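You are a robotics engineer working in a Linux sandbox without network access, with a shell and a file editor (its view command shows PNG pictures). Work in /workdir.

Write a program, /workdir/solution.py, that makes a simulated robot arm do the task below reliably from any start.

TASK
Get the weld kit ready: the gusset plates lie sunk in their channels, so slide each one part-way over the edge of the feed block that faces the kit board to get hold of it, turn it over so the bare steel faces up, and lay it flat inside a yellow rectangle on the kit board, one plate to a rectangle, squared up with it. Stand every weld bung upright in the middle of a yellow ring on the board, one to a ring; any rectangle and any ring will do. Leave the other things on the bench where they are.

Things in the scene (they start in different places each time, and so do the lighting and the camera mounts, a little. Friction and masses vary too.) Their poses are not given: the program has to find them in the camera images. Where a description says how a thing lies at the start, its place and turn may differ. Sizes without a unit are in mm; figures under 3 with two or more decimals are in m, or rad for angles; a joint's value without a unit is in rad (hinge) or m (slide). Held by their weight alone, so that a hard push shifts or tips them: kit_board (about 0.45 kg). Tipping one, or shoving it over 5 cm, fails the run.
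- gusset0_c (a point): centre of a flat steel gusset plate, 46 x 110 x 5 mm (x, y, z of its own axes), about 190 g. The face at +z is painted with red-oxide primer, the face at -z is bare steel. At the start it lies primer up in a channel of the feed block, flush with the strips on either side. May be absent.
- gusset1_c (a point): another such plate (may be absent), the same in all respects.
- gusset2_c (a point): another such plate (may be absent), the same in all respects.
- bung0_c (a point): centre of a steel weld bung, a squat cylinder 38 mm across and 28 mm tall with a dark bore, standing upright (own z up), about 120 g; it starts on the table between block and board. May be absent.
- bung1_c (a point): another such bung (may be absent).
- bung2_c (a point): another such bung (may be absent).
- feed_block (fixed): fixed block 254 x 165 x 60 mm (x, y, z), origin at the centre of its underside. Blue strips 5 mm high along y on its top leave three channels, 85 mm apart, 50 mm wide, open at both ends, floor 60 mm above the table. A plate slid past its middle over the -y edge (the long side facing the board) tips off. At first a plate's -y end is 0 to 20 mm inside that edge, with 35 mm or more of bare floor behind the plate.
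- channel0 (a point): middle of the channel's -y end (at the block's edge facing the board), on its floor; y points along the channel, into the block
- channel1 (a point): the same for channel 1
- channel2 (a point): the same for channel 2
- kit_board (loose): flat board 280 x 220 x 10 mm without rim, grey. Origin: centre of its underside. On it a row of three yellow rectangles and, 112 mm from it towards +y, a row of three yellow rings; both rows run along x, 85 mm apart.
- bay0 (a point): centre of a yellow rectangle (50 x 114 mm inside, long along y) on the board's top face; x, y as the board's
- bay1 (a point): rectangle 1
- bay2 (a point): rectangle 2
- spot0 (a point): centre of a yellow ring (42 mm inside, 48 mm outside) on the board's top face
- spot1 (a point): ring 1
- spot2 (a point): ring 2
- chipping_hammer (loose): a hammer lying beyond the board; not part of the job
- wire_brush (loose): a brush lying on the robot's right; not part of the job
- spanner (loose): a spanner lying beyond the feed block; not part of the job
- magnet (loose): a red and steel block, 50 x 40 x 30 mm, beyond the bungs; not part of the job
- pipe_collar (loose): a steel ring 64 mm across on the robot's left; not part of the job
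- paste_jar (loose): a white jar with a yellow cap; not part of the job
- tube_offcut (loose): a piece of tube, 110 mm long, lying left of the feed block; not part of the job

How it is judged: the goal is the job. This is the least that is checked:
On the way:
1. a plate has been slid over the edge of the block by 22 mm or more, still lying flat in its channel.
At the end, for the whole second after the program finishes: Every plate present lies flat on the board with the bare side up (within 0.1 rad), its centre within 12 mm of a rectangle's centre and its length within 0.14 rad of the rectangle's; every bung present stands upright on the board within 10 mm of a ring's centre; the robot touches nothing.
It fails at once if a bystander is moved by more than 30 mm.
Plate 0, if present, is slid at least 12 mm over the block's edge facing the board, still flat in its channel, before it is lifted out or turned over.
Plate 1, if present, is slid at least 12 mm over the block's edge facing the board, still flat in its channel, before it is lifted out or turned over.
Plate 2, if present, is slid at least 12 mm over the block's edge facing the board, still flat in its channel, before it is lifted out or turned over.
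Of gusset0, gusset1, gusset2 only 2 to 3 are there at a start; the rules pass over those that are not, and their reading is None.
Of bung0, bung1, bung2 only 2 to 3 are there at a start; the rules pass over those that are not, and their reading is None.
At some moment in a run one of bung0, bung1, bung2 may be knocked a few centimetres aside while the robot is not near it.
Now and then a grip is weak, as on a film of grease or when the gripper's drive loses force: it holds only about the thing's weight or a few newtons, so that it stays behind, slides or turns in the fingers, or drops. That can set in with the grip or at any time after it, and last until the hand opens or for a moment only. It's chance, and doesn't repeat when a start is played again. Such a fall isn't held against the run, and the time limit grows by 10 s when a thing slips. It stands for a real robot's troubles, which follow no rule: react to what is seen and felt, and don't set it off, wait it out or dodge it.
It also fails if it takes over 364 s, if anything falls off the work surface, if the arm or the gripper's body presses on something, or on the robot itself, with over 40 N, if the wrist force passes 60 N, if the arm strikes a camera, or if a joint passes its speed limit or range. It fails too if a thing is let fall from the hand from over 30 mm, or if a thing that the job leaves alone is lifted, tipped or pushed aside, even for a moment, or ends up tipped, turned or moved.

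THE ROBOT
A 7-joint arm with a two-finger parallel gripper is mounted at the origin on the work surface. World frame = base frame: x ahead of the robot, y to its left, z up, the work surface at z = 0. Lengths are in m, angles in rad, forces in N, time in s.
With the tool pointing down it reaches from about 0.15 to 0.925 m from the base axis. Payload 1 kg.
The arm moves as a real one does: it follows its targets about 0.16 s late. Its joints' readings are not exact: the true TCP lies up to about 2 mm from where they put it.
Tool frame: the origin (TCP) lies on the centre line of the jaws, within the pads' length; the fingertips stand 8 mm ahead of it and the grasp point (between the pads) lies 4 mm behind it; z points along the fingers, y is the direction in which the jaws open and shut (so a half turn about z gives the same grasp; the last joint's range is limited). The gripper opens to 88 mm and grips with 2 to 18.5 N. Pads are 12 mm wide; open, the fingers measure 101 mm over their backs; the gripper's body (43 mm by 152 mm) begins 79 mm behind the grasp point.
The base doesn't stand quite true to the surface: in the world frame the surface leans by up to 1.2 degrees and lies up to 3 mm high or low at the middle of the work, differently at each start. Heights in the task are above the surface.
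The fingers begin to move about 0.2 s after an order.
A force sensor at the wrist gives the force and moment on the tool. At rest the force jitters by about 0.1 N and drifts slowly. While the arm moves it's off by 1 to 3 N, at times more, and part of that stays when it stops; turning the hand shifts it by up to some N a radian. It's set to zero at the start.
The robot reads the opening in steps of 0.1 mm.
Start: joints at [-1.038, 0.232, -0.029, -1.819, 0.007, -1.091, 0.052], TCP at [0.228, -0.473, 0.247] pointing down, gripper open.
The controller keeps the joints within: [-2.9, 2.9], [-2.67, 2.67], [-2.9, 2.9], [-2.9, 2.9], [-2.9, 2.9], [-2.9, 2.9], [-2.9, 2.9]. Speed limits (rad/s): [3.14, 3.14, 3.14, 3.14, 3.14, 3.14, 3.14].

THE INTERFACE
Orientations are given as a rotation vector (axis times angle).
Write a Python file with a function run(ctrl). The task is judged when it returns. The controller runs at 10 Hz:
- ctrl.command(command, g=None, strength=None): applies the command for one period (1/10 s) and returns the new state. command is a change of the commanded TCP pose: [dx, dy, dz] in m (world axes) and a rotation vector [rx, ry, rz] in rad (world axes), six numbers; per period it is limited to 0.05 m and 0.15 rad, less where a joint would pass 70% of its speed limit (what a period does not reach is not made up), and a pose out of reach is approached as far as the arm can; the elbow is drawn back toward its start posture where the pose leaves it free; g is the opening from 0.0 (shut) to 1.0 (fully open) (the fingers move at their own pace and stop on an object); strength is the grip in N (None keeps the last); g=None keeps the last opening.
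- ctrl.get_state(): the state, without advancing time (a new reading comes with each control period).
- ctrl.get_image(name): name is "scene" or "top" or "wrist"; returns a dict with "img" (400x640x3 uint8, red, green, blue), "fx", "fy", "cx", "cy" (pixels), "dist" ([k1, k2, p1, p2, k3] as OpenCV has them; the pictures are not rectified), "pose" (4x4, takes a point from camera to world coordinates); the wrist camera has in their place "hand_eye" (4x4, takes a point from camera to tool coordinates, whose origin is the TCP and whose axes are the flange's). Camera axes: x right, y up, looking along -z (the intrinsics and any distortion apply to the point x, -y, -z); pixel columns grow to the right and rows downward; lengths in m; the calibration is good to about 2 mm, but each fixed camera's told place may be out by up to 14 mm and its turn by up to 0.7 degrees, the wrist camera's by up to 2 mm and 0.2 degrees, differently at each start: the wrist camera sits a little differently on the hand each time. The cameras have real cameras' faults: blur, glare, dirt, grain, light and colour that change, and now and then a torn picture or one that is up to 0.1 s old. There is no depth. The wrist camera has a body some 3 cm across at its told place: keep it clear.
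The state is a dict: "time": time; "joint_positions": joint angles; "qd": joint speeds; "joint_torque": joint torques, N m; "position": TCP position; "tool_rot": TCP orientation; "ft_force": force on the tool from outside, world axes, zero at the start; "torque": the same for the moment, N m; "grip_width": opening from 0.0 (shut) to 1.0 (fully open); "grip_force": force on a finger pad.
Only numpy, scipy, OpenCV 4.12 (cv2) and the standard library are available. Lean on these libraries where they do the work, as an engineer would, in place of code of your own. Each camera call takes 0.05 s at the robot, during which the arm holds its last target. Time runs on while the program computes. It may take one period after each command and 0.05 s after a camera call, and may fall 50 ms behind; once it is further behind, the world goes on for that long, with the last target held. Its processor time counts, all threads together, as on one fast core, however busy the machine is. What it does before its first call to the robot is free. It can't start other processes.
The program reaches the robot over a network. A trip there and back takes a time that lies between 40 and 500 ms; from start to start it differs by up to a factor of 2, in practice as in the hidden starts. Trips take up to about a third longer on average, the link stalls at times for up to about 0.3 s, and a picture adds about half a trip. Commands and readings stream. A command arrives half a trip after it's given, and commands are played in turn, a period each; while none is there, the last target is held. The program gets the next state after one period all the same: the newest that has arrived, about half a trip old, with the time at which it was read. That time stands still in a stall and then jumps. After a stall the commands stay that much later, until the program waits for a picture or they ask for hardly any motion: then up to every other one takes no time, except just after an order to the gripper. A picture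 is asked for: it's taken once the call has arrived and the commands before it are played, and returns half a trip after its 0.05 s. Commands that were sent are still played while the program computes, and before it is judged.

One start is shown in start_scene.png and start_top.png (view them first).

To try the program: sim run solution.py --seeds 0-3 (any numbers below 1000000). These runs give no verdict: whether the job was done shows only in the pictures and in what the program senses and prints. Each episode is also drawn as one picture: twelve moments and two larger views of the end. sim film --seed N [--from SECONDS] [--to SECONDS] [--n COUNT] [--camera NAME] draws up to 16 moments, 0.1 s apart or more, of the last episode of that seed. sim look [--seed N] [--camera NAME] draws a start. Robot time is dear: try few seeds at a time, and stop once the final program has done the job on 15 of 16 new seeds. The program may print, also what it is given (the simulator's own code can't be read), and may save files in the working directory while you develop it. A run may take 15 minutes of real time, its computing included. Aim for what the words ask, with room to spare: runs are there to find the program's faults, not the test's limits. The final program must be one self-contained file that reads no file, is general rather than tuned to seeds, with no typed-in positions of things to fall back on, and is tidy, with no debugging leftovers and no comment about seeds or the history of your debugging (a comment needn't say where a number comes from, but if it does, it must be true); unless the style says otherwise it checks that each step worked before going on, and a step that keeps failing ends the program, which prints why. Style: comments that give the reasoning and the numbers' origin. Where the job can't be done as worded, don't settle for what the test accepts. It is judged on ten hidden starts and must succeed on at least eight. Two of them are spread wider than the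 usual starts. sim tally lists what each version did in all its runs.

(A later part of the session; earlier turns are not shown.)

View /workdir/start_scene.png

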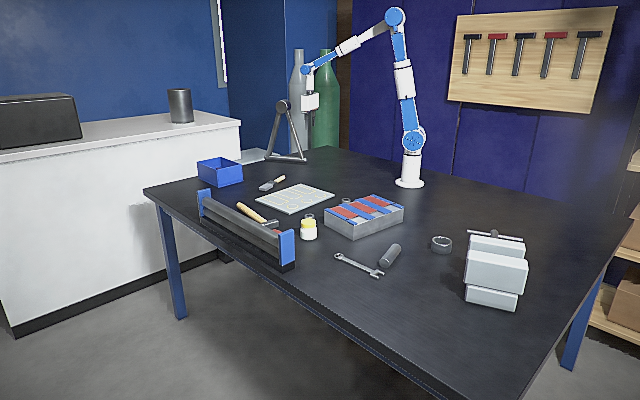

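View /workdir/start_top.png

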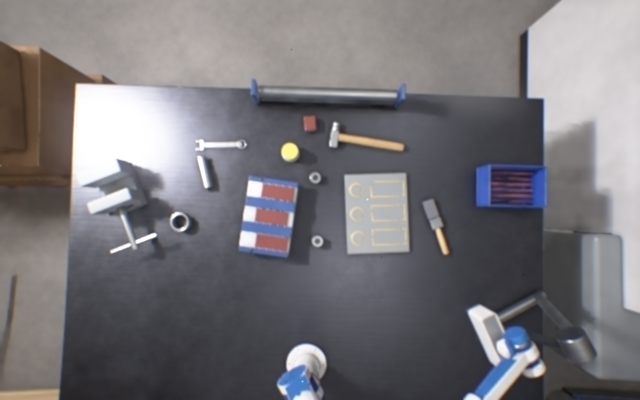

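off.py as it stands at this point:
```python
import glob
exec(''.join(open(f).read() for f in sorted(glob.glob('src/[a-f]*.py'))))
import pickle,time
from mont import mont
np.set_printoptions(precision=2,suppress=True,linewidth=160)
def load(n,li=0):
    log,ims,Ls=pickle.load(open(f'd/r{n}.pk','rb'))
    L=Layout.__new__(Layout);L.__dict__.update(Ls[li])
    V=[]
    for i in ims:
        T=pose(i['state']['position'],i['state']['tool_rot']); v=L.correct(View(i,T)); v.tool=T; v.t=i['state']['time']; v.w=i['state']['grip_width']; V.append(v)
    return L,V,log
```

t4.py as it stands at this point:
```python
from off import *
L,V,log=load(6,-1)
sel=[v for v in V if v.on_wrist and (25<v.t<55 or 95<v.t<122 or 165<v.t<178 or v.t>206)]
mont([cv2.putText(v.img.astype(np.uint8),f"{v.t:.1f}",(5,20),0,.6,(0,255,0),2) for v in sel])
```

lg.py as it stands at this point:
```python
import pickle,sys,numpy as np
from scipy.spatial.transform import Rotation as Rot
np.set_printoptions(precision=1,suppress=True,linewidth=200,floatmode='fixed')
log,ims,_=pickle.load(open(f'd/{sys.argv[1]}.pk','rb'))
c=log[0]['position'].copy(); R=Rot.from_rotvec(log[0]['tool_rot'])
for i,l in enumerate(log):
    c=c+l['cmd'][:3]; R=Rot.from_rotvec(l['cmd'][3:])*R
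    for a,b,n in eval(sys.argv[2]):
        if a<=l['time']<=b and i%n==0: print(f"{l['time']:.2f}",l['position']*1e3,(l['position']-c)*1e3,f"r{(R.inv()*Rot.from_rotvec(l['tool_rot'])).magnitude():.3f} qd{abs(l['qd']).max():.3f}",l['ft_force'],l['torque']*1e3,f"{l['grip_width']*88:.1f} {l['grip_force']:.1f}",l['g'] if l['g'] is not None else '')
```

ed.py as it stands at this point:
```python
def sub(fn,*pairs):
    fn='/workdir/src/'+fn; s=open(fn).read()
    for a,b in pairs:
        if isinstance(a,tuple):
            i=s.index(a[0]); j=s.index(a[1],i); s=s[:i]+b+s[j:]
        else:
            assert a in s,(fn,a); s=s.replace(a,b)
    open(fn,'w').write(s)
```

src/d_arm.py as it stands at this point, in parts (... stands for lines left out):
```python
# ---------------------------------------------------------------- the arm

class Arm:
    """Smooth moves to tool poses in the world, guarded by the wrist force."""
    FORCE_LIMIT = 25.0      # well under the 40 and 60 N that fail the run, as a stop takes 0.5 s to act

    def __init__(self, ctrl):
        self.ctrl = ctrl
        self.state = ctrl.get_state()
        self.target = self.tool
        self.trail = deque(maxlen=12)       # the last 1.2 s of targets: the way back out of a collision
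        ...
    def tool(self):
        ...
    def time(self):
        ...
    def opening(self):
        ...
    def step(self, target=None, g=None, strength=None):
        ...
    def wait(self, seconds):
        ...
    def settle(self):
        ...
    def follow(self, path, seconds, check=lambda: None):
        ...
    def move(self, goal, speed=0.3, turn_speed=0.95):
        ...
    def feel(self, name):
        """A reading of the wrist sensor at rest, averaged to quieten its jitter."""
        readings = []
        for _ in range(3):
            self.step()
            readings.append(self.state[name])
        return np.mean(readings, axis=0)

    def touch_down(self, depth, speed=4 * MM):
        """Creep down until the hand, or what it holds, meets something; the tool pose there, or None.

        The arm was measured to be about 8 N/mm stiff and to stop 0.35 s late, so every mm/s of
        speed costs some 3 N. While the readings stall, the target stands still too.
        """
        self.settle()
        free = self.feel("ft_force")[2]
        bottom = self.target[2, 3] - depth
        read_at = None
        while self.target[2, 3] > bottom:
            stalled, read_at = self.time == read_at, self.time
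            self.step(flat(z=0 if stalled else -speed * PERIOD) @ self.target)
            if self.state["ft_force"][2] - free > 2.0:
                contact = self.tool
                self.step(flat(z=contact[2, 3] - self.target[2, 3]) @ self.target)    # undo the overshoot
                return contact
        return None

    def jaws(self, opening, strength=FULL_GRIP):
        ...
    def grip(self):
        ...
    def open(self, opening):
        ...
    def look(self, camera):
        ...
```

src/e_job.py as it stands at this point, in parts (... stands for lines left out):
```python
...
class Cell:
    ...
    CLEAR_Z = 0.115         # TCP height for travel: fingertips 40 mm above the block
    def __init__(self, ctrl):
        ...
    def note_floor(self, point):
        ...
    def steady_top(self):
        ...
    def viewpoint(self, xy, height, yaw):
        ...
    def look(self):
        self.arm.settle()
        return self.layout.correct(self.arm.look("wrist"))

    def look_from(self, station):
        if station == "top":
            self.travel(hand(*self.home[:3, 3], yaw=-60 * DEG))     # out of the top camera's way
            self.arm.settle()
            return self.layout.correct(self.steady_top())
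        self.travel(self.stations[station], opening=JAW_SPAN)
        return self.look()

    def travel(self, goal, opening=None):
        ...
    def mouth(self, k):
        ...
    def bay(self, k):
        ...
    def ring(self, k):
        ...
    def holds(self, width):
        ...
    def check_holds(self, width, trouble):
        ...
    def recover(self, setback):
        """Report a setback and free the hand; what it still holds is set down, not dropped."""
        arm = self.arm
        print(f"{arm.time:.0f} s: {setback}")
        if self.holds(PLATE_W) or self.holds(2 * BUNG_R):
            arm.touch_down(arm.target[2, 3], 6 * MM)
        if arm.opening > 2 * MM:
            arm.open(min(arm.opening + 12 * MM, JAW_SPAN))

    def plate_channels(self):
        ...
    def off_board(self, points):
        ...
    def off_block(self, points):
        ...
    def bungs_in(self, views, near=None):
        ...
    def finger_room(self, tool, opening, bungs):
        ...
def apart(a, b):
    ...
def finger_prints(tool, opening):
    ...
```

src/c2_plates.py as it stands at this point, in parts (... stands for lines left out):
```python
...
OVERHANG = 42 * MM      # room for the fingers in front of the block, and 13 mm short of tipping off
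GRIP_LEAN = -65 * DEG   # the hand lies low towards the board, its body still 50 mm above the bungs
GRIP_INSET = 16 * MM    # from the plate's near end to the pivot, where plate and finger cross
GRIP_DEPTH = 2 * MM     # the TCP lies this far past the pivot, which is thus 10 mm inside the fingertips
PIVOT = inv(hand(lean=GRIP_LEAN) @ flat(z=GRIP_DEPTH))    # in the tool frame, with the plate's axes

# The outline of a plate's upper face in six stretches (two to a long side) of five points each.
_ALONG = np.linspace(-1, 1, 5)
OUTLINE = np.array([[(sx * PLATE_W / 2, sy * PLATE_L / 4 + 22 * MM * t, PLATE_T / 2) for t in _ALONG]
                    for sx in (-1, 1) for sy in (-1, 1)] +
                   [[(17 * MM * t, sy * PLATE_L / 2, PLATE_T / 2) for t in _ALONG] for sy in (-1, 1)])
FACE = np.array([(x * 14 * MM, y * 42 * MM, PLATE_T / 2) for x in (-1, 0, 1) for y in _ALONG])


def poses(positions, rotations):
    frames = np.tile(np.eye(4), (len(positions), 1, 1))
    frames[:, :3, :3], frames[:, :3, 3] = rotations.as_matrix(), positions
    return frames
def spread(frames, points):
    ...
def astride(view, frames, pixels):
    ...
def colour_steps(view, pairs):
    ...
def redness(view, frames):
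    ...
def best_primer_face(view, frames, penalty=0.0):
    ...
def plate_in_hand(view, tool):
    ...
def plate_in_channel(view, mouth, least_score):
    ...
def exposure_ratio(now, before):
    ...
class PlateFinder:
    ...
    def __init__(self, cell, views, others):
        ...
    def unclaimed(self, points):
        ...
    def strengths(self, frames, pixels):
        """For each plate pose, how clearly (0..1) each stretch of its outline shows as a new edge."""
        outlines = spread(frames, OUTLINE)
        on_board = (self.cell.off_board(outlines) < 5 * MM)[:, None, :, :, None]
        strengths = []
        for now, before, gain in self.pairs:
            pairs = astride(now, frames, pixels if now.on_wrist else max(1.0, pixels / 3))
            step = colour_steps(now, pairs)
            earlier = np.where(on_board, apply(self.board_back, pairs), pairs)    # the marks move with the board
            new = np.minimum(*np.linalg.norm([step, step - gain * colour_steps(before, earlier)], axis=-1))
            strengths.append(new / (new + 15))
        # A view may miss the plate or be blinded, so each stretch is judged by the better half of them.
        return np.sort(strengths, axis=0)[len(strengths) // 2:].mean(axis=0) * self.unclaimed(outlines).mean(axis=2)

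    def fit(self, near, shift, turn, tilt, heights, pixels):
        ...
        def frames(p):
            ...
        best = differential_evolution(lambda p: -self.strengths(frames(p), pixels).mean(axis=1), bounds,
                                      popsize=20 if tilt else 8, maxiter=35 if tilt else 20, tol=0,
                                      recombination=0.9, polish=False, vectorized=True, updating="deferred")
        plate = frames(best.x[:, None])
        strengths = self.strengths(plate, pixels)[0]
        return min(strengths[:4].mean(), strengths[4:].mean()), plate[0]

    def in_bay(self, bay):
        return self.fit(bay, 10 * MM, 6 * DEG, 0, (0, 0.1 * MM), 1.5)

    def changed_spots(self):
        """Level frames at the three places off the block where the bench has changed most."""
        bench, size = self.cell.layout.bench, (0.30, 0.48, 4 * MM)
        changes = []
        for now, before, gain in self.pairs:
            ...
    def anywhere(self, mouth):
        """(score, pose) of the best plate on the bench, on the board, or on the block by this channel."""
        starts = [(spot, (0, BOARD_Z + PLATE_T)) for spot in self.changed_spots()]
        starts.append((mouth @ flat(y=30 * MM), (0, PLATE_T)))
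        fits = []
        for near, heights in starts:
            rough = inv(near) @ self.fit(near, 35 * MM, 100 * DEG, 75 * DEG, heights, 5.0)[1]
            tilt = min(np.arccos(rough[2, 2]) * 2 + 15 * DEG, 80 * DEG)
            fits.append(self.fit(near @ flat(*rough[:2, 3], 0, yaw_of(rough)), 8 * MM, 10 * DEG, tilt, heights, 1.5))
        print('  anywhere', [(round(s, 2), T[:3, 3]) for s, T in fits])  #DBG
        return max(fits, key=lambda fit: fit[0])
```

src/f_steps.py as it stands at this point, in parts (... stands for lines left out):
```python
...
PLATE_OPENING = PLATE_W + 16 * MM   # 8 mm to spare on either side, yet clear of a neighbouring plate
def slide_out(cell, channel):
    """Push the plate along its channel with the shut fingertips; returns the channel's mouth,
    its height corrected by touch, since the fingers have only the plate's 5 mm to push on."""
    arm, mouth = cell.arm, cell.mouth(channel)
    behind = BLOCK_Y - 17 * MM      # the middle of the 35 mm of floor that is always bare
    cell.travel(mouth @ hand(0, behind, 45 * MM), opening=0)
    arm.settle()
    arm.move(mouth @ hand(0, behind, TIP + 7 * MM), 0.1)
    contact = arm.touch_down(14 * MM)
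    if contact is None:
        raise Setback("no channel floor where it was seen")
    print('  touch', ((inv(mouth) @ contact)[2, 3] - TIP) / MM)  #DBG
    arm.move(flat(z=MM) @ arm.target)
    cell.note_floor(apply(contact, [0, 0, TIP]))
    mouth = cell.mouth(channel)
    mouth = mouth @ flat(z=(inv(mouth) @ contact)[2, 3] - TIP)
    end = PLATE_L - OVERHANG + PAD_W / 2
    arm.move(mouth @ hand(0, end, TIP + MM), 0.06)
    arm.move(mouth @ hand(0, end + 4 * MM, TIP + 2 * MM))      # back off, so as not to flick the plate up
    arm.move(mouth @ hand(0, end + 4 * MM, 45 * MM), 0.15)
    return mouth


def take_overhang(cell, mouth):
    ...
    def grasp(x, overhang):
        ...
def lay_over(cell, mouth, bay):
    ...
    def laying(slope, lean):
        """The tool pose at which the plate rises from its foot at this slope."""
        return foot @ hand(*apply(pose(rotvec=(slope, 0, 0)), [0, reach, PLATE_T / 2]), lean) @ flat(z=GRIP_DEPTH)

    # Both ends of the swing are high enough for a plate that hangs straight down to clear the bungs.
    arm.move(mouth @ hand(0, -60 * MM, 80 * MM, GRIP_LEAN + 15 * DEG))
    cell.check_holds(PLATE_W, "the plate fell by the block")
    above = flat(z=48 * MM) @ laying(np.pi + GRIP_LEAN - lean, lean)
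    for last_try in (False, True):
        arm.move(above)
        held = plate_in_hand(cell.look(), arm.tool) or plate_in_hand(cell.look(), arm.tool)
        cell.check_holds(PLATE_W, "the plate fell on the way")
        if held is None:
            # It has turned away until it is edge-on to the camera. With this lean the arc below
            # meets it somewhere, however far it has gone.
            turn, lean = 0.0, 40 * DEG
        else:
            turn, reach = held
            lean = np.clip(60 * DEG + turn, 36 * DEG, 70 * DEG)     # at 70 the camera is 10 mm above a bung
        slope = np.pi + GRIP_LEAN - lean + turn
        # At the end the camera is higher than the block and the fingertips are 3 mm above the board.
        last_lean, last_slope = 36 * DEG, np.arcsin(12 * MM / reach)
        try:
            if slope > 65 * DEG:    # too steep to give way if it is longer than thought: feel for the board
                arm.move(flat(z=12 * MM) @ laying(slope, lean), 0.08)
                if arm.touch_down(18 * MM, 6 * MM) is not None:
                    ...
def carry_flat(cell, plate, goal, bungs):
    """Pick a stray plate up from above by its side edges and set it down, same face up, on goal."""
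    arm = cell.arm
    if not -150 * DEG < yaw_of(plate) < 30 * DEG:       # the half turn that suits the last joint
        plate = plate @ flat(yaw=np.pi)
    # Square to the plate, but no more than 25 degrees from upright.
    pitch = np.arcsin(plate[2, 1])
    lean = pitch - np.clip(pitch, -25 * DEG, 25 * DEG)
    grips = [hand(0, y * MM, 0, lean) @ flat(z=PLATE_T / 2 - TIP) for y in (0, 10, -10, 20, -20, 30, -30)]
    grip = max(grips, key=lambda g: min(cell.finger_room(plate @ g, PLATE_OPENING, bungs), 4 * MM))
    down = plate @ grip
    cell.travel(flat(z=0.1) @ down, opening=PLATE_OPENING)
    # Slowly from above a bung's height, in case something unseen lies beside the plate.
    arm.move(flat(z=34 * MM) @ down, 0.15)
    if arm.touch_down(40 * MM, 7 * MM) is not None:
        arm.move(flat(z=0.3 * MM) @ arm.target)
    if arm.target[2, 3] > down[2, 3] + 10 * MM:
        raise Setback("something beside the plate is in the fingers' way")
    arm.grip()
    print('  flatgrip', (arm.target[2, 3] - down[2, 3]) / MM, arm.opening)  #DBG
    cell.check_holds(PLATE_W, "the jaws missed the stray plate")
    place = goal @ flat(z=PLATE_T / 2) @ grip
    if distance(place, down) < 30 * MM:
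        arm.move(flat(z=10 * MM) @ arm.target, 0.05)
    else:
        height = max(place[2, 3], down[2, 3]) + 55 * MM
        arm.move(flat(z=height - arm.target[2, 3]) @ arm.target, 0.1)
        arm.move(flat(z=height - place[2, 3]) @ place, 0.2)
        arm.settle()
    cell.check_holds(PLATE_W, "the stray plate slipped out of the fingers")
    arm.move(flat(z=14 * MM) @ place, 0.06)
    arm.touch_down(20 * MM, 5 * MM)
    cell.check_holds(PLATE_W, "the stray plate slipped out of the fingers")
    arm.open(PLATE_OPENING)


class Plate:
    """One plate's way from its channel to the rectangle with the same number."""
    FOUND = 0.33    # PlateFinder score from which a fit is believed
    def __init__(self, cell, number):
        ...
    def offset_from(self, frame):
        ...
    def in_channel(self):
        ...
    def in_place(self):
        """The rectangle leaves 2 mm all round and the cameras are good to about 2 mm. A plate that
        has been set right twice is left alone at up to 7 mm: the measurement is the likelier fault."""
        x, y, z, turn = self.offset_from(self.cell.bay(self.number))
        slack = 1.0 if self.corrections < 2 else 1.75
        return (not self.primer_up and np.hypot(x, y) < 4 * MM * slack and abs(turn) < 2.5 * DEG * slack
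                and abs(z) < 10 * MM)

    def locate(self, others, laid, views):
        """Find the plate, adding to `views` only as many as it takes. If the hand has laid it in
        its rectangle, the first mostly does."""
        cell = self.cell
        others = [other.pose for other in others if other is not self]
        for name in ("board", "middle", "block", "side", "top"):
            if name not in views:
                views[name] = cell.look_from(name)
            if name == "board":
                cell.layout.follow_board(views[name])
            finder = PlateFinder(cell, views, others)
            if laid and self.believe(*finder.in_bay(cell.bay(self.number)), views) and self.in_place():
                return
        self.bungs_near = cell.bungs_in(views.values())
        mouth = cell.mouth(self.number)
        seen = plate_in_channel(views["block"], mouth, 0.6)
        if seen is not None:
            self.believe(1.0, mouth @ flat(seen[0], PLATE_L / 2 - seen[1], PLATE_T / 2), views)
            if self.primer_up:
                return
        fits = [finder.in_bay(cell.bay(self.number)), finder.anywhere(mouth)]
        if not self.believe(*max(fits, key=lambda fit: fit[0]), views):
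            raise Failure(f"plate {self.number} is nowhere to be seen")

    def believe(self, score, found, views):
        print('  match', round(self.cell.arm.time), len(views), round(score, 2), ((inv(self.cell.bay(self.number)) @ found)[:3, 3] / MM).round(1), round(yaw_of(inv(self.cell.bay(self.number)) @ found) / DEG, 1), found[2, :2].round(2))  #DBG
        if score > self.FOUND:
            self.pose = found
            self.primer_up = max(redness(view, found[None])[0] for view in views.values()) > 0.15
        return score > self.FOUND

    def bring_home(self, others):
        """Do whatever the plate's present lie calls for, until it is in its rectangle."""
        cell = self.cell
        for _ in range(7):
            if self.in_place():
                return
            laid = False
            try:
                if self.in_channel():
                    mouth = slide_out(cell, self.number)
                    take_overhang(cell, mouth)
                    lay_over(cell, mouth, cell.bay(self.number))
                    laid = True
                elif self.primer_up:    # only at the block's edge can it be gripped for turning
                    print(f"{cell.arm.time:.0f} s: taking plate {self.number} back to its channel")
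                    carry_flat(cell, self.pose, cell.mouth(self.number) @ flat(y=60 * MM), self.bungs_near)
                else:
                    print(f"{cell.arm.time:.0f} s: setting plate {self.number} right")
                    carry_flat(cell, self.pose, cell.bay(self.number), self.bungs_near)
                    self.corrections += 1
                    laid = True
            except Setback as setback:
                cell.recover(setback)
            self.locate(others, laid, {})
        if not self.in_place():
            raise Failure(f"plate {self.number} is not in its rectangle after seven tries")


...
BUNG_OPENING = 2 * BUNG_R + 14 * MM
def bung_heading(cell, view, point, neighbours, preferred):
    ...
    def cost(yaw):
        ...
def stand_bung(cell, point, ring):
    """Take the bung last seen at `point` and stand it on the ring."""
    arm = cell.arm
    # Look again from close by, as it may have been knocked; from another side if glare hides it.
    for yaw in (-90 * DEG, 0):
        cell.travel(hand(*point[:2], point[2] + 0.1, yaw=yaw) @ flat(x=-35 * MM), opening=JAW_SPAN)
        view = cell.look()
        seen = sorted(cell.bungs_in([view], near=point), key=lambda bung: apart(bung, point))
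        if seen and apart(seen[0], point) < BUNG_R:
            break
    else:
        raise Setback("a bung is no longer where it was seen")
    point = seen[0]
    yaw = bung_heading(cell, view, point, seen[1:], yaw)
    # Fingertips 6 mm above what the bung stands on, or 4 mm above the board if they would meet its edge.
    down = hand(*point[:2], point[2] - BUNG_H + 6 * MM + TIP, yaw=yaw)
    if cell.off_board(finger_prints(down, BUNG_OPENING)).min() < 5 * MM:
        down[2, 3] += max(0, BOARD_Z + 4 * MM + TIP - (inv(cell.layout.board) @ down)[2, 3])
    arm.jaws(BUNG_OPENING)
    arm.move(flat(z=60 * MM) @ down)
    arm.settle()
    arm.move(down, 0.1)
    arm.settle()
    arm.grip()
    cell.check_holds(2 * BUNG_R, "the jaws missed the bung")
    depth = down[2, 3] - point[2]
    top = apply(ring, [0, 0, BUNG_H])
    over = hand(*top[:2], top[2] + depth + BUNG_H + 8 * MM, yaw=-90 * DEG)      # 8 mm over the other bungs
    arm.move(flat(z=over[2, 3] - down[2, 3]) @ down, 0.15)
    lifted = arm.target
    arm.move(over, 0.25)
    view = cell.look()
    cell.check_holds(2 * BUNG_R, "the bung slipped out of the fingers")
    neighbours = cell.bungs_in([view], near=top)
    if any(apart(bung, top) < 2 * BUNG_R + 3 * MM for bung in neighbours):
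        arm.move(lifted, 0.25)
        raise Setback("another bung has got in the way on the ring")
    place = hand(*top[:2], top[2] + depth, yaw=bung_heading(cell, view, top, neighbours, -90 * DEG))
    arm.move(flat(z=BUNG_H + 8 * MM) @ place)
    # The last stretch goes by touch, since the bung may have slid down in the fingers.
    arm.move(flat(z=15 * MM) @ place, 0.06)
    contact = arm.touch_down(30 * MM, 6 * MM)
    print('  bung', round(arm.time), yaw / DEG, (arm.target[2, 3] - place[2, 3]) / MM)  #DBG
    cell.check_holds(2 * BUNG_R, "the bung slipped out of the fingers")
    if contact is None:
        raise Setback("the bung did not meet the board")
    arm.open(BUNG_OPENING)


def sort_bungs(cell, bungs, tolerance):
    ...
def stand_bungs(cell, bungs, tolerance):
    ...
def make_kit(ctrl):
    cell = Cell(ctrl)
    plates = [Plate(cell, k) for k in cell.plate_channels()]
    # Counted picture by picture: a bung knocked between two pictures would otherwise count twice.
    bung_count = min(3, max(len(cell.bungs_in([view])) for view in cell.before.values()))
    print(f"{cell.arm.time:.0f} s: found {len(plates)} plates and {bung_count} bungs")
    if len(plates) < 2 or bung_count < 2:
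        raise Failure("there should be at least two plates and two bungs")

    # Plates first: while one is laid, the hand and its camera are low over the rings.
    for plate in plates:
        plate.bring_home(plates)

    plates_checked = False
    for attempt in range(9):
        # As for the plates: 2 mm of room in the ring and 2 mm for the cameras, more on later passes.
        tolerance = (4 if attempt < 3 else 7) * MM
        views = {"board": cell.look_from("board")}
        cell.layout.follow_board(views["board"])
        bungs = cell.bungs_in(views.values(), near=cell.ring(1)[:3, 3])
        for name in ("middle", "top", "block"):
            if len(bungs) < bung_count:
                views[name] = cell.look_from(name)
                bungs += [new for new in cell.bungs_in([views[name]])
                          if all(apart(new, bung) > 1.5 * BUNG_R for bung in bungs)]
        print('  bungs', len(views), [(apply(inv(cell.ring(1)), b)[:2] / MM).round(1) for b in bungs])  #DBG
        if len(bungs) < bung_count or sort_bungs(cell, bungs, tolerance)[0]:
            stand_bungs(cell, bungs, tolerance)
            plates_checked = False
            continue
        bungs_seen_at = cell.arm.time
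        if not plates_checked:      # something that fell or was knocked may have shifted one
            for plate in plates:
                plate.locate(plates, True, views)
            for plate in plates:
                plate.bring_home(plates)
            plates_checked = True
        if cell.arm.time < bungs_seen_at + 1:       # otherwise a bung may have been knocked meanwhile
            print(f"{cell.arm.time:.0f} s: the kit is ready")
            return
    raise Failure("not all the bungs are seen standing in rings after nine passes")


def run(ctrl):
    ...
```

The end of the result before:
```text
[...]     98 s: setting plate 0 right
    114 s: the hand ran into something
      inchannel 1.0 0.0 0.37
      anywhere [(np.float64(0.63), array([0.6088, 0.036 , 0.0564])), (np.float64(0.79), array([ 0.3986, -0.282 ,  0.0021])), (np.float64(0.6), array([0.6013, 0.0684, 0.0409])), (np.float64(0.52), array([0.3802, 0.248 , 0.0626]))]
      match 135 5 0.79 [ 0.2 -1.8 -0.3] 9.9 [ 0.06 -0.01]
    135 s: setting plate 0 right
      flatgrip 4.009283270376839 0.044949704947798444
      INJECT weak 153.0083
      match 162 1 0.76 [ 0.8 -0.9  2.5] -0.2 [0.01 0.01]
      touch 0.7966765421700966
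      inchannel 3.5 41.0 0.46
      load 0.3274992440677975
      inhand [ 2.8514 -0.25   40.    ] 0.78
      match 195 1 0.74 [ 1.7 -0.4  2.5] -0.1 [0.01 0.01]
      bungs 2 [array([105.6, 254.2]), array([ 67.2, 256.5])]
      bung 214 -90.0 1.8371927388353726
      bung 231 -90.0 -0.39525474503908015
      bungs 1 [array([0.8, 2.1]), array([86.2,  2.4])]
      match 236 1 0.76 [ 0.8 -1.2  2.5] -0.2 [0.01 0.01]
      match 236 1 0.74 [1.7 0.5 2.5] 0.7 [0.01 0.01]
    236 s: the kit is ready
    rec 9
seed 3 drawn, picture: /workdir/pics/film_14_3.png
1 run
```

```bash
cd /workdir; cat > t4.py <<'E'
from off import *
sel=[]
L,V,log=load(8,-1); sel+=[v for v in V if v.on_wrist and (41<v.t<60 or 98<v.t<104 or v.t>280)]
L,V,log=load(9,-1); sel+=[v for v in V if v.on_wrist and (41<v.t<60 or 200<v.t<206 or v.t>233)]
mont([cv2.putText(v.img.astype(np.uint8),f"{v.t:.1f}",(5,20),0,.6,(0,255,0),2) for v in sel])
E
python3 t4.py; python3 lg.py r9 '[(70,75,2)]';python3 lg.py r8 '[(62,95,8)]'
```

View /workdir/d/m.png

```text
70.17 [ 398.4 -281.5   33.2] [ 0.1 -0.4  4.4] r0.001 qd0.021 [ 0.0 -0.4 -0.3] [ 1.6  8.3 -4.1] 62.0 0.0 
70.36 [ 398.4 -281.5   31.8] [ 0.1 -0.4  4.5] r0.001 qd0.019 [ 0.2 -0.4 -0.2] [-10.5  -8.3  -5.0] 62.0 0.0 
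70.57 [ 398.4 -281.5   30.4] [ 0.1 -0.4  4.4] r0.001 qd0.017 [-0.4 -0.3  0.1] [-4.4 10.7  0.9] 62.0 0.0 
70.77 [ 398.4 -281.5   29.0] [ 0.1 -0.4  4.4] r0.001 qd0.016 [-0.3 -0.3  0.3] [28.4 21.7  6.4] 62.0 0.0 
70.97 [ 398.4 -281.5   27.6] [ 0.1 -0.4  4.4] r0.001 qd0.016 [ 0.0 -0.4 -0.1] [ 20.5  12.1 -24.4] 62.0 0.0 
71.17 [ 398.4 -281.5   26.1] [ 0.1 -0.4  4.4] r0.001 qd0.016 [-0.5 -0.4  0.3] [ 8.8  5.0 -4.2] 62.0 0.0 
71.37 [ 398.4 -281.5   24.8] [ 0.1 -0.4  4.4] r0.001 qd0.017 [-0.6 -0.5 -0.1] [ 5.5 24.8 11.7] 62.0 0.0 
71.56 [ 398.4 -281.5   23.4] [ 0.1 -0.4  4.5] r0.001 qd0.015 [-0.2 -0.1 -0.2] [-0.3 13.5  6.7] 62.0 0.0 
71.73 [ 398.5 -281.5   22.2] [ 0.1 -0.4  4.7] r0.001 qd0.016 [-0.2 -0.2  0.0] [-2.3  8.3  5.1] 62.0 0.0 
71.79 [ 398.5 -281.5   21.8] [ 0.1 -0.4  5.7] r0.001 qd0.016 [-0.2 -0.2 -0.4] [10.6 18.2  6.1] 62.0 0.0 
72.17 [ 398.6 -281.5   19.2] [ 0.2 -0.5  3.7] r0.001 qd0.015 [-0.5 -0.4 -0.3] [10.9  8.4 -1.2] 62.0 0.0 
72.34 [ 398.6 -281.6   18.0] [ 0.3 -0.5  4.0] r0.001 qd0.015 [-0.7 -0.3 -0.2] [19.6 15.8 -6.1] 62.0 0.0 
72.58 [ 398.6 -281.6   16.7] [ 0.3 -0.5  4.1] r0.001 qd0.009 [-0.3 -0.3  0.1] [ 5.0 25.2  1.5] 62.0 0.0 
72.78 [ 398.6 -281.6   15.7] [ 0.3 -0.5  4.4] r0.001 qd0.015 [-0.9 -0.2 -0.1] [ 0.9 14.1  3.0] 62.0 0.0 
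72.97 [ 398.7 -281.6   14.3] [ 0.4 -0.6  4.5] r0.001 qd0.015 [-0.8 -0.4  0.1] [11.7 14.3  1.9] 62.0 0.0 
73.11 [ 398.7 -281.7   13.4] [ 0.4 -0.6  5.0] r0.001 qd0.015 [-0.4 -0.7  0.1] [ 5.2 13.8  0.8] 62.0 0.0 
73.33 [ 398.8 -281.7   11.9] [ 0.5 -0.7  4.8] r0.001 qd0.016 [-0.2 -0.7 -0.1] [-10.2  16.6  -1.6] 62.0 0.0 
73.53 [ 398.7 -281.6   10.5] [ 0.3 -0.6  4.8] r0.001 qd0.009 [-0.7 -0.2  2.2] [23.1 84.2 -3.3] 62.0 1.3 
73.74 [ 398.7 -281.7   10.2] [ 0.4 -0.6 -0.4] r0.001 qd0.008 [-1.3  1.6 12.6] [347.3 600.1 -78.7] 62.0 6.3 
73.97 [ 398.7 -281.7    9.9] [ 0.4 -0.7 -0.8] r0.001 qd0.007 [-2.9  4.3 23.1] [ 653.3 1183.0 -171.1] 62.0 11.7 
74.17 [ 398.7 -281.7   10.1] [ 0.4 -0.6 -0.4] r0.001 qd0.018 [-1.8  2.7 14.0] [366.3 715.0 -98.2] 62.0 7.1 
74.34 [ 398.6 -281.6   10.4] [ 0.3 -0.5  0.5] r0.001 qd0.008 [ 0.3 -0.6  4.6] [-20.4  53.7  -5.8] 62.0 2.3 
74.42 [ 398.1 -281.5   10.4] [-0.2 -0.5  0.5] r0.001 qd0.047 [-2.3 -1.7  3.7] [-265.1  414.2   35.9] 60.7 1.7 
74.78 [ 397.2 -281.7   10.3] [-1.2 -0.6  0.4] r0.002 qd0.005 [-2.8 -0.7  3.6] [-67.4 554.7  11.7] 45.3 18.9 
74.96 [ 397.6 -281.6   10.3] [-0.8 -0.5  0.4] r0.001 qd0.004 [-2.7 -1.4  3.9] [-199.6  546.7    5.3] 45.3 19.0 
69.05 [ 228.3 -472.8  246.5] [-6.1 -9.0  3.9] r0.025 qd0.001 [-1.1  0.0 -0.1] [  1.6  29.0 -38.6] 88.0 0.0 
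69.83 [ 264.0 -425.2  226.7] [ -76.6 -104.2   43.1] r0.310 qd0.269 [-1.0 -1.5 -1.0] [-22.6  46.0 -45.2] 62.0 0.0 
70.67 [ 394.7 -249.9  155.9] [-52.2 -71.7  31.2] r0.212 qd0.386 [-1.4 -0.7  0.2] [-18.5   8.7 -46.3] 62.0 0.0 
71.42 [ 454.4 -170.4  117.4] [ 1.2 -0.6 58.6] r0.003 qd0.147 [-1.6 -0.6  0.2] [-30.7  13.9 -47.1] 62.0 0.0 
72.26 [ 452.7 -170.0   55.5] [-0.5 -0.3  0.4] r0.001 qd0.057 [-1.0 -0.5  0.2] [-43.7  -5.9 -44.5] 62.0 0.0 
73.05 [ 453.4 -170.2   55.5] [ 0.2 -0.5  3.2] r0.001 qd0.042 [-1.0 -0.7 -0.2] [-40.7  -0.8 -36.5] 62.0 0.0 
73.83 [ 453.4 -170.2   50.7] [ 0.2 -0.5  4.0] r0.001 qd0.031 [-1.1 -0.6  0.5] [-26.0  -1.5 -45.9] 62.0 0.0 
74.65 [ 453.4 -170.2   44.9] [ 0.2 -0.5  3.8] r0.001 qd0.022 [-1.0 -0.5  0.1] [-26.2   7.7 -62.0] 62.0 0.0 
75.47 [ 453.4 -170.2   39.2] [ 0.2 -0.5  3.7] r0.001 qd0.016 [-1.4 -0.8 -0.2] [-23.8   1.5 -44.0] 62.0 0.0 
76.25 [ 453.5 -170.3   33.8] [ 0.4 -0.5  3.9] r0.001 qd0.015 [-0.9 -0.7 -0.2] [-27.6  -4.0 -35.3] 62.0 0.0 
77.07 [ 453.9 -170.4   28.2] [ 0.7 -0.6  3.9] r0.001 qd0.014 [-1.0 -0.8  0.1] [-32.0  -4.1 -47.8] 62.0 0.0 
77.78 [ 453.4 -170.2   23.0] [ 0.2 -0.5  4.3] r0.001 qd0.015 [-0.7 -0.6  0.2] [-24.7  -8.1 -35.7] 62.0 0.0 
78.64 [ 453.4 -170.2   17.0] [ 0.2 -0.5  2.4] r0.001 qd0.014 [-0.9 -0.8  0.6] [-45.8  -8.3 -49.3] 62.0 0.0 
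79.44 [ 453.2 -170.1   14.9] [ 0.0 -0.4  0.4] r0.001 qd0.003 [-0.3 -1.2  1.1] [-56.3 -69.4 -41.8] 45.3 18.5 
80.25 [ 452.4 -169.9   24.5] [ -0.8  -0.2 -41.3] r0.003 qd0.125 [-0.8 -1.2 -2.4] [-21.0 -25.4 -42.9] 45.3 18.5 
81.03 [ 453.5 -170.2   93.9] [  0.3  -0.4 -31.9] r0.002 qd0.201 [-0.4 -0.6 -1.6] [-16.5 -28.5 -49.7] 45.3 18.5 
81.87 [ 454.5 -162.4  127.9] [ -5.3 -59.6   0.9] r0.028 qd0.112 [-0.5 -1.1 -2.2] [-67.9 -14.4 -46.0] 45.3 18.5 
82.66 [466.1 -44.1 127.4] [ -8.6 -92.2   0.5] r0.041 qd0.335 [-0.7  0.6 -2.4] [-34.7 -10.5 -37.5] 45.3 18.5 
83.46 [479.5  97.4 127.5] [ -3.6 -35.0   0.6] r0.015 qd0.224 [ 0.0 -0.3 -1.3] [-12.2  17.5 -60.1] 45.3 18.5 
84.22 [483.3 131.8 127.3] [ 0.2 -0.6  1.3] r0.001 qd0.037 [-1.0 -1.1 -1.6] [-21.9  16.0 -51.8] 45.3 18.5 
85.07 [483.8 132.1 113.4] [ 0.7 -0.3 23.9] r0.002 qd0.116 [-1.0 -0.7 -1.9] [-23.5  36.8 -49.5] 45.3 18.5 
85.87 [483.2 131.9  86.5] [ 0.2 -0.5  0.5] r0.001 qd0.019 [-0.8 -1.1 -1.5] [-41.0  23.5 -52.7] 45.3 18.5 
86.67 [483.1 131.9  86.2] [ 0.0 -0.5  2.3] r0.001 qd0.013 [-1.4 -0.9 -1.6] [-38.4  13.5 -56.0] 45.3 18.5 
87.46 [483.7 132.0  83.0] [ 0.6 -0.4  3.0] r0.002 qd0.011 [-1.2 -0.8 -1.8] [-24.4  13.0 -56.9] 45.3 18.5 
88.22 [483.3 131.9  79.0] [ 0.3 -0.5  3.1] r0.001 qd0.010 [-0.8 -0.7 -1.6] [-28.6  25.5 -52.4] 45.3 18.5 
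89.07 [483.3 131.9  76.8] [ 0.3 -0.5 -0.2] r0.001 qd0.006 [-5.0 -1.2 12.5] [ -50.7 1096.5  -51.5] 45.3 24.6 
89.85 [483.2 132.0  77.0] [  0.1  -0.4 -38.0] r0.001 qd0.022 [-0.7 -1.1  0.2] [-55.4  25.0 -45.2] 62.0 0.0 1.0
90.65 [484.8 113.5 117.4] [-3.2 88.9 -8.0] r0.027 qd0.285 [-0.5 -0.9  0.2] [-26.2  16.0 -35.9] 87.9 0.0 
91.40 [490.7 -41.4 132.6] [ -7.6 156.0 -14.3] r0.050 qd0.685 [ 0.6 -0.8  0.5] [-56.9  17.6 -57.2] 88.0 0.0 
92.26 [ 500.6 -283.0  156.4] [-6.1 98.2 -8.2] r0.035 qd0.444 [ 0.6 -1.0  0.8] [-67.0  38.1 -32.3] 88.0 0.0 
93.07 [ 507.7 -409.2  167.7] [-0.5  2.2  0.2] r0.001 qd0.078 [-1.0 -0.7  0.0] [-107.4   24.8  -23.3] 88.0 0.0 
94.45 [ 508.1 -410.4  168.5] [  0.2 -30.5 -11.5] r0.153 qd0.147 [-1.2 -1.5  0.4] [-88.3  20.8 -42.9] 88.0 0.0
```

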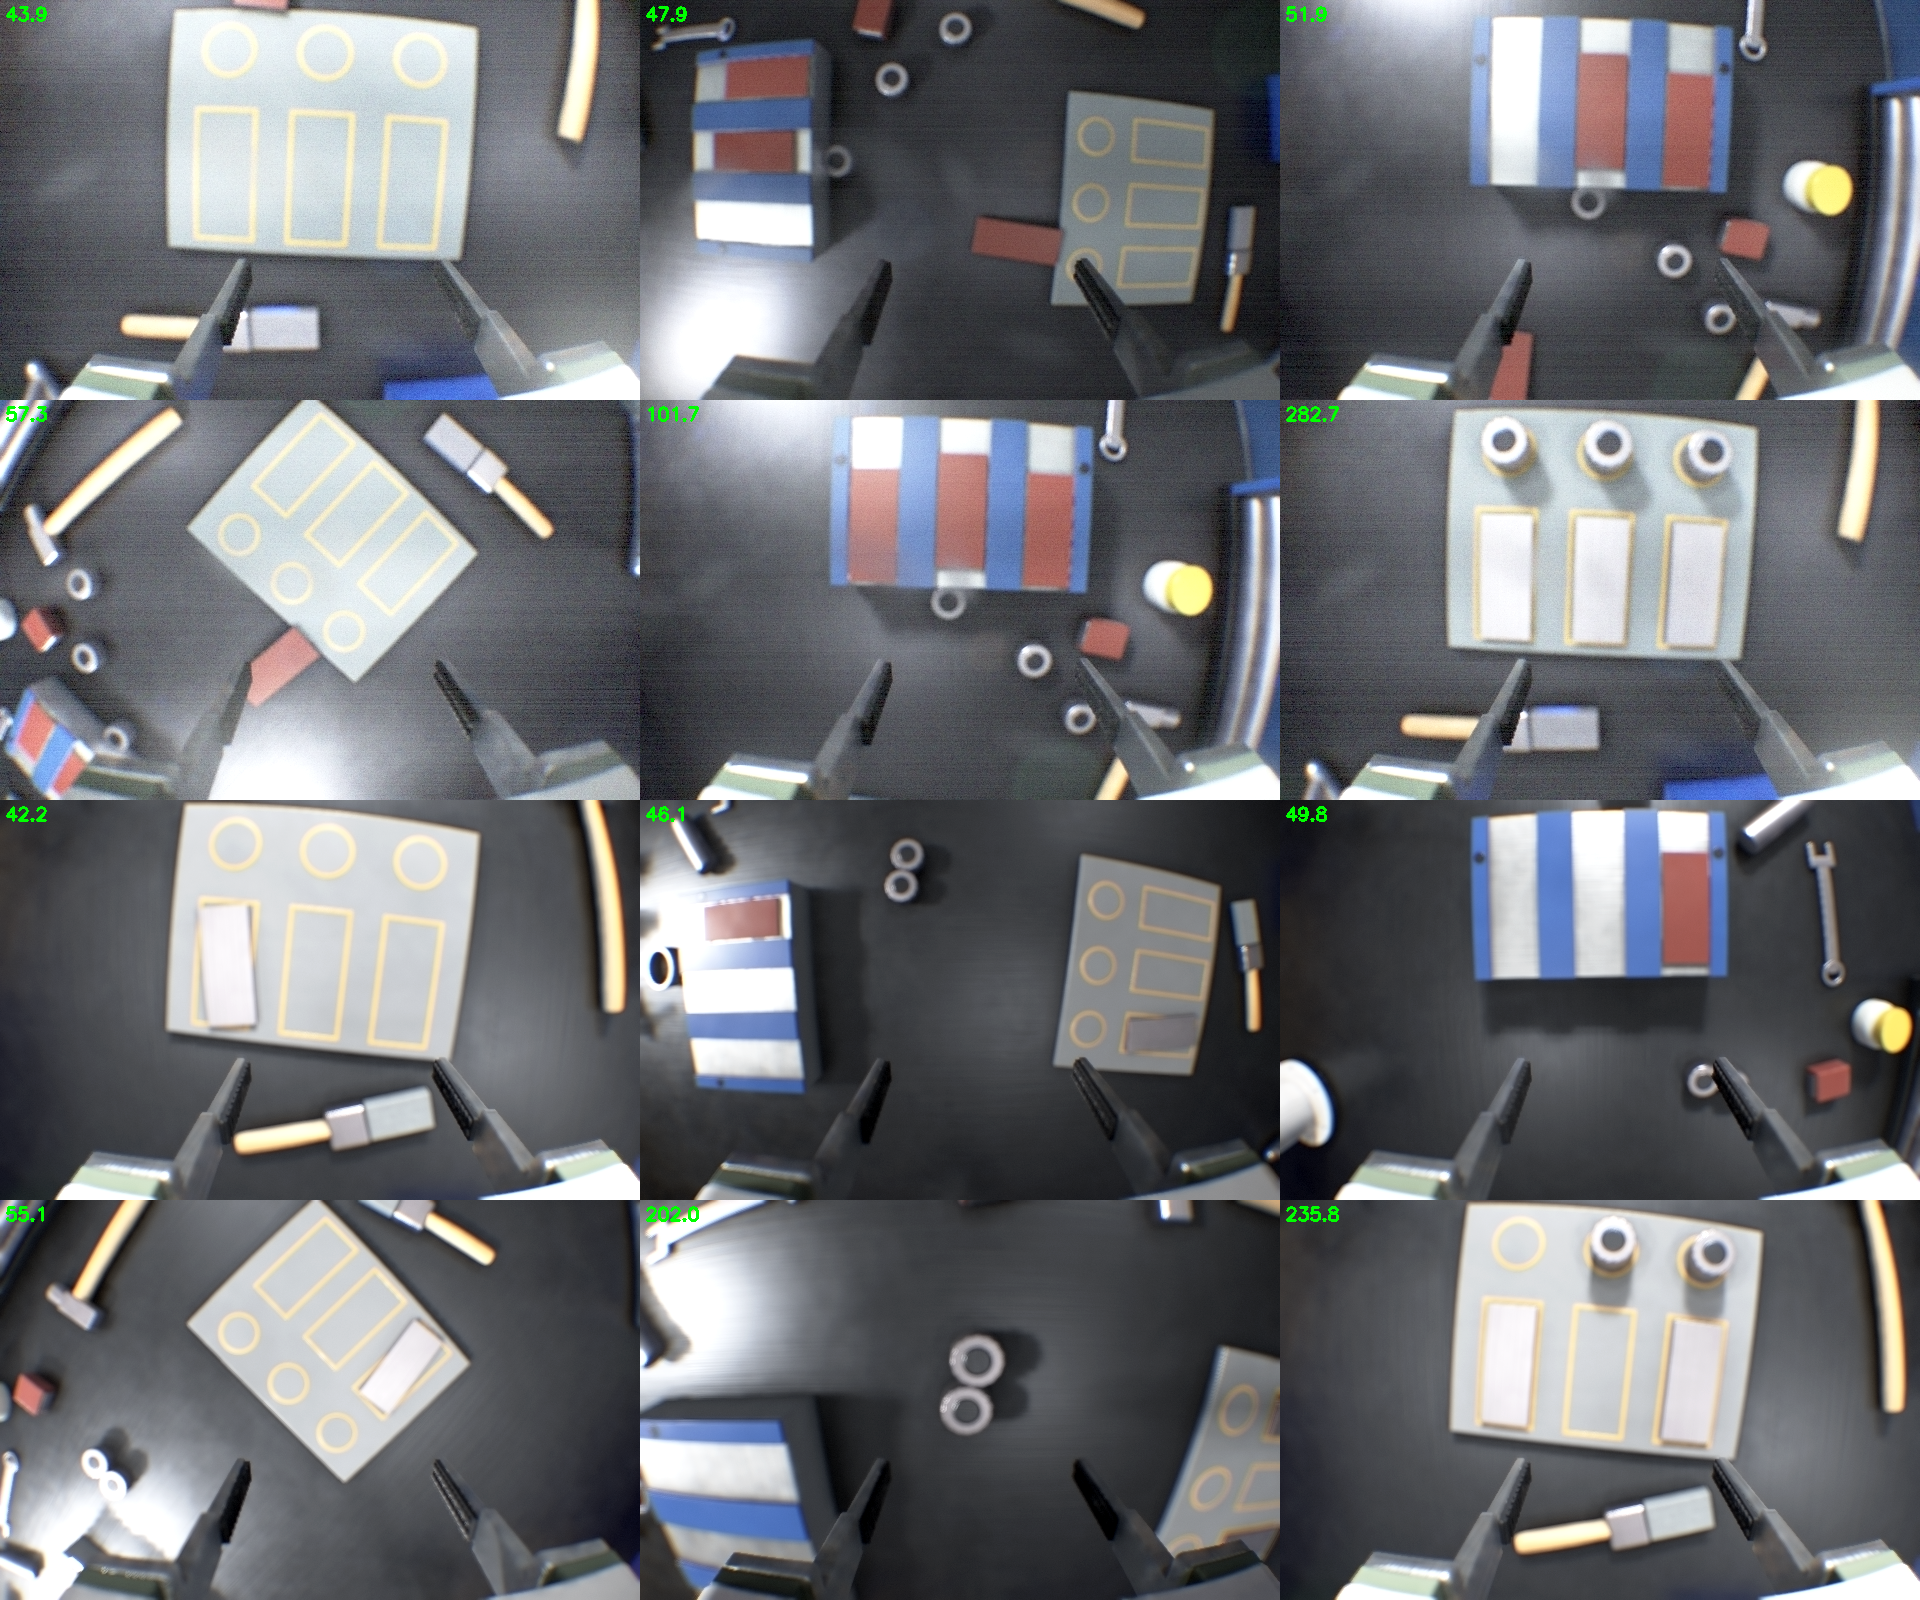

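```bash
cd /workdir; python3 - <<'E'
from ed import sub
sub('d_arm.py',
(('    def touch_down','    def jaws'),'''    def touch_down(self, expected, beyond):
        """Creep down until the hand, or what it holds, meets something, which should be `expected`
        below and at most `beyond` further; returns the tool pose there, or None.

        The arm was measured to be about 8 N/mm stiff. However slow the link, the target never
        leads the last reading by more than 2.5 mm (20 N), or 4 mm while contact is unlikely.
        """
        self.settle()
        free = self.feel("ft_force")[2]
        surface = self.target[2, 3] - expected
        while self.tool[2, 3] > surface - beyond:
            height = self.tool[2, 3]
            lead = (4 if height > surface + 5 * MM else 2.5) * MM
            self.step(flat(z=-np.clip(self.target[2, 3] - height + lead, 0.02 * MM, lead / 5)) @ self.target)
            if self.state["ft_force"][2] - free > 2.0:
                contact = self.tool
                self.step(flat(z=contact[2, 3] - self.target[2, 3]) @ self.target)    # take the lead back
                return contact
        return None

'''),
('''    FORCE_LIMIT = 25.0      # well under the 40 and 60 N that fail the run, as a stop takes 0.5 s to act''','''    FORCE_LIMIT = 30.0      # over what a touch takes, under the 40 and 60 N that fail the run'''))
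sub('e_job.py',('arm.touch_down(arm.target[2, 3], 6 * MM)','arm.touch_down(arm.target[2, 3] - 20 * MM, 25 * MM)'))
sub('c2_plates.py',
('''            strengths.append(new / (new + 15))''','''            # A plate's face is of one colour; chance edges round a knocked bung enclose a mixture.
            mottle = now.sample(spread(frames, FACE))[0].std(axis=1).max(axis=1, keepdims=True)
            strengths.append(new / (new + 15) / (1 + (mottle / (20 * pixels)) ** 2))'''),
('(x * 14 * MM, y * 42 * MM','(x * 16 * MM, y * 44 * MM'),
('''    def in_bay(self, bay):
        return self.fit(bay, 10 * MM, 6 * DEG, 0, (0, 0.1 * MM), 1.5)
''','''    def level(self, near):
        """(score, pose) of the best plate that lies flat on the plane of `near`, close to its origin."""
        rough = self.fit(near, 20 * MM, 15 * DEG, 0, (0, 0), 3.0)[1]
        return max((self.fit(start, 5 * MM, 4 * DEG, 0, (0, 0), 1.5) for start in (near, rough @ flat(z=-PLATE_T / 2))),
                   key=lambda fit: fit[0])
'''),
('''        return max(fits, key=lambda fit: fit[0])
''','''        score, plate = max(fits, key=lambda fit: fit[0])
        # The fitted tilt was seen to be up to 4 degrees out, enough for a finger to miss a 5 mm
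        # edge. So a plate that has nothing to lean on is taken to lie flat.
        local = inv(self.cell.layout.bench) @ plate
        if local[2, 2] > np.cos(8 * DEG) and local[2, 3] < 20 * MM:
            if self.cell.off_board(plate[:3, 3]) < 0:
                return self.level(self.cell.layout.bench @ flat(*local[:2, 3], BOARD_Z, yaw_of(local)))
            if self.cell.off_board(apply(plate, OUTLINE)).min() > 2 * MM:
                return self.level(self.cell.layout.bench @ flat(*local[:2, 3], 0, yaw_of(local)))
        return score, plate
'''))
sub('f_steps.py',
('arm.touch_down(14 * MM)','arm.touch_down(7 * MM, 7 * MM)'),('arm.touch_down(18 * MM, 6 * MM)','arm.touch_down(12 * MM, 6 * MM)'),
('arm.touch_down(40 * MM, 7 * MM)','arm.touch_down(34 * MM, 6 * MM)'),('arm.touch_down(20 * MM, 5 * MM)','arm.touch_down(9 * MM, 10 * MM)'),
('arm.touch_down(30 * MM, 6 * MM)','arm.touch_down(15 * MM, 15 * MM)'),
('''    lifted = arm.target
''','''    arm.settle()
    cell.check_holds(2 * BUNG_R, "the bung stayed behind")
    lifted = arm.target
'''),
(('    def locate','    def believe'),'''    def locate(self, others, expected, views):
        """Find the plate, which is expected on the "board" or on the "block". Only as many pictures
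        are added to `views` as it takes; if the plate is where expected, the first mostly does."""
        cell = self.cell
        mouth = cell.mouth(self.number)
        others = [other.pose for other in others if other is not self]
        for name in (expected, "middle", "block" if expected == "board" else "board", "side", "top"):
            if name not in views:
                views[name] = cell.look_from(name)
            if name == "board":
                cell.layout.follow_board(views[name])
            finder = PlateFinder(cell, views, others)
            if name == "block":
                # From above, a plate scored 0.7 in trial pictures and an empty channel under 0.4.
                seen = plate_in_channel(views[name], mouth, 0.55)
                if seen is not None:
                    self.pose, self.primer_up = mouth @ flat(seen[0], PLATE_L / 2 - seen[1], PLATE_T / 2), True
                    return
            elif "board" in views:
                score, found = finder.level(cell.bay(self.number))
                if self.believe(score, found, views) and self.in_place():
                    return
                if score > self.CERTAIN and len(views) > 1:
                    break
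        else:
            fits = [finder.level(cell.bay(self.number)), finder.anywhere(mouth)]
            if max(score for score, _ in fits) < self.CERTAIN:
                fits.append(finder.anywhere(mouth))     # the search is random, so a second one can do better
            if not self.believe(*max(fits, key=lambda fit: fit[0]), views):
                raise Failure(f"plate {self.number} is nowhere to be seen")
        self.bungs_near = cell.bungs_in(views.values())

'''),
('    FOUND = 0.33    # PlateFinder score from which a fit is believed','    FOUND, CERTAIN = 0.3, 0.55'),
('laid = False','expected = "block"'),
('''                    lay_over(cell, mouth, cell.bay(self.number))
                    laid = True
''','''                    expected = "board"
                    lay_over(cell, mouth, cell.bay(self.number))
'''),
('''                    carry_flat(cell, self.pose, cell.bay(self.number), self.bungs_near)
                    self.corrections += 1
                    laid = True
''','''                    expected = "board"
                    carry_flat(cell, self.pose, cell.bay(self.number), self.bungs_near)
                    self.corrections += 1
'''),('self.locate(others, laid, {})','self.locate(others, expected, {})'),('plate.locate(plates, True, views)','plate.locate(plates, "board", views)'))
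E
cat >> off.py <<'E'
def mkcell(n):
    L,V,log=load(n,1 if n!=7 else 2)
    c=Cell.__new__(Cell);c.layout=L;c.board_at_start=L.board
    c.before=dict(top=V[3],side=V[4],middle=V[5],board=V[6],block=V[7])
    def views(t0,t1):
        r={}
        for v in V:
            if t0<v.t<t1:
                for k,b in c.before.items():
                    if distance(v.pose,b.pose)<.004: r[k]=v
        return r
    return c,views
def draw(v,T):
    im=v.img.astype(np.uint8).copy(); P=apply(inv(v.pose)@T,[(-.023,-.055,.0025),(.023,-.055,.0025),(.023,.055,.0025),(-.023,.055,.0025)])
    return cv2.polylines(im,[np.int32(cv2.projectPoints(P,np.zeros(3),np.zeros(3),v.K,v.dist)[0].round())],True,(0,255,0))
E
cat > t5.py <<'E'
from off import *
for n,t0,t1,oth in ((8,41,62,(1,2)),(9,41,60,(2,)),(7,48,67,(2,))):
    c,vs=mkcell(n); v=vs(t0,t1); c.layout.follow_board(v['board']); print(list(v))
    O=[c.mouth(k)@flat(0,.065,.0025) for k in oth]
    F=PlateFinder(c,v,O)
    for i in range(3):
        t=time.time(); s,T=F.anywhere(c.mouth(0 if n!=7 else 1)); T=inv(c.layout.board)@T; print(round(s,2),T[:3,3]*1e3,T[2,:2],round(time.time()-t,1))
    for names in (['board'],['board','middle'],list(v)):
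        F=PlateFinder(c,{k:v[k] for k in names},O); t=time.time(); print([round(float(F.level(c.bay(k))[0]),2) for k in range(3)],(time.time()-t)/3)
E
python3 t5.py | sed 's/np.float64//g;s/array//g'
```

```text
['board', 'middle', 'block', 'side', 'top']
  anywhere [((0.5), ([ 0.45, -0.17,  0.01])), ((0.24), ([0.56, 0.03, 0.01])), ((0.21), ([0.44, 0.14, 0.03])), ((0.43), ([0.48, 0.13, 0.07]))]
0.5 [-55.04 163.98   5.08] [0.02 0.02] 14.9
  anywhere [((0.5), ([ 0.45, -0.17,  0.01])), ((0.38), ([0.52, 0.03, 0.04])), ((0.29), ([0.45, 0.15, 0.06])), ((0.43), ([0.48, 0.13, 0.07]))]
0.5 [-55.08 164.11   4.86] [-0.01  0.03] 16.4
  anywhere [((0.5), ([ 0.45, -0.17,  0.01])), ((0.3), ([0.56, 0.02, 0.07])), ((0.3), ([0.45, 0.16, 0.05])), ((0.43), ([0.48, 0.13, 0.07]))]
0.5 [-55.14 164.1    5.41] [-0.01  0.02] 14.0
[0.24, 0.28, 0.3] 0.20524168014526367
[0.31, 0.34, 0.36] 0.3566848436991374
[0.25, 0.28, 0.25] 0.7420259316762289
['board', 'middle', 'block', 'side', 'top']
  anywhere [((0.36), ([0.61, 0.03, 0.07])), ((0.32), ([0.61, 0.06, 0.06])), ((0.75), ([ 0.4 , -0.28,  0.  ])), ((0.45), ([0.38, 0.25, 0.06]))]
0.75 [-81.14 -40.79  12.5 ] [0. 0.] 12.3
  anywhere [((0.36), ([0.61, 0.03, 0.07])), ((0.37), ([0.61, 0.05, 0.06])), ((0.75), ([ 0.4 , -0.28,  0.  ])), ((0.46), ([0.38, 0.25, 0.06]))]
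0.75 [-81.14 -40.82  12.5 ] [0. 0.] 9.6
  anywhere [((0.36), ([0.61, 0.03, 0.07])), ((0.29), ([0.61, 0.07, 0.06])), ((0.75), ([ 0.4 , -0.28,  0.  ])), ((0.46), ([0.38, 0.25, 0.06]))]
0.75 [-81.17 -40.81  12.5 ] [ 0. -0.] 11.5
[0.78, 0.3, 0.34] 0.2214980125427246
[0.78, 0.3, 0.34] 0.38289888699849445
[0.75, 0.22, 0.24] 0.8571859200795492
['board', 'block', 'middle', 'side', 'top']
  anywhere [((0.09), ([0.4 , 0.01, 0.03])), ((0.31), ([ 0.44, -0.03,  0.06])), ((0.15), ([0.48, 0.18, 0.07])), ((0.6), ([0.49, 0.25, 0.1 ]))]
0.6 [ 15.96 465.25  91.51] [-0.03  0.52] 10.7
  anywhere [((0.31), ([0.41, 0.01, 0.07])), ((0.44), ([ 0.44, -0.  ,  0.06])), ((0.32), ([0.49, 0.21, 0.06])), ((0.6), ([0.49, 0.25, 0.1 ]))]
0.6 [ 15.86 465.65  90.89] [-0.03  0.51] 9.9
  anywhere [((0.29), ([0.41, 0.01, 0.06])), ((0.43), ([ 0.44, -0.  ,  0.06])), ((0.23), ([0.47, 0.16, 0.04])), ((0.6), ([0.49, 0.25, 0.1 ]))]
0.6 [ 15.91 465.57  91.09] [-0.03  0.51] 11.7
[0.12, 0.08, 0.1] 0.17389758427937826
[0.58, 0.47, 0.61] 0.4123254617055257
[0.24, 0.43, 0.26] 1.0923765500386555
```

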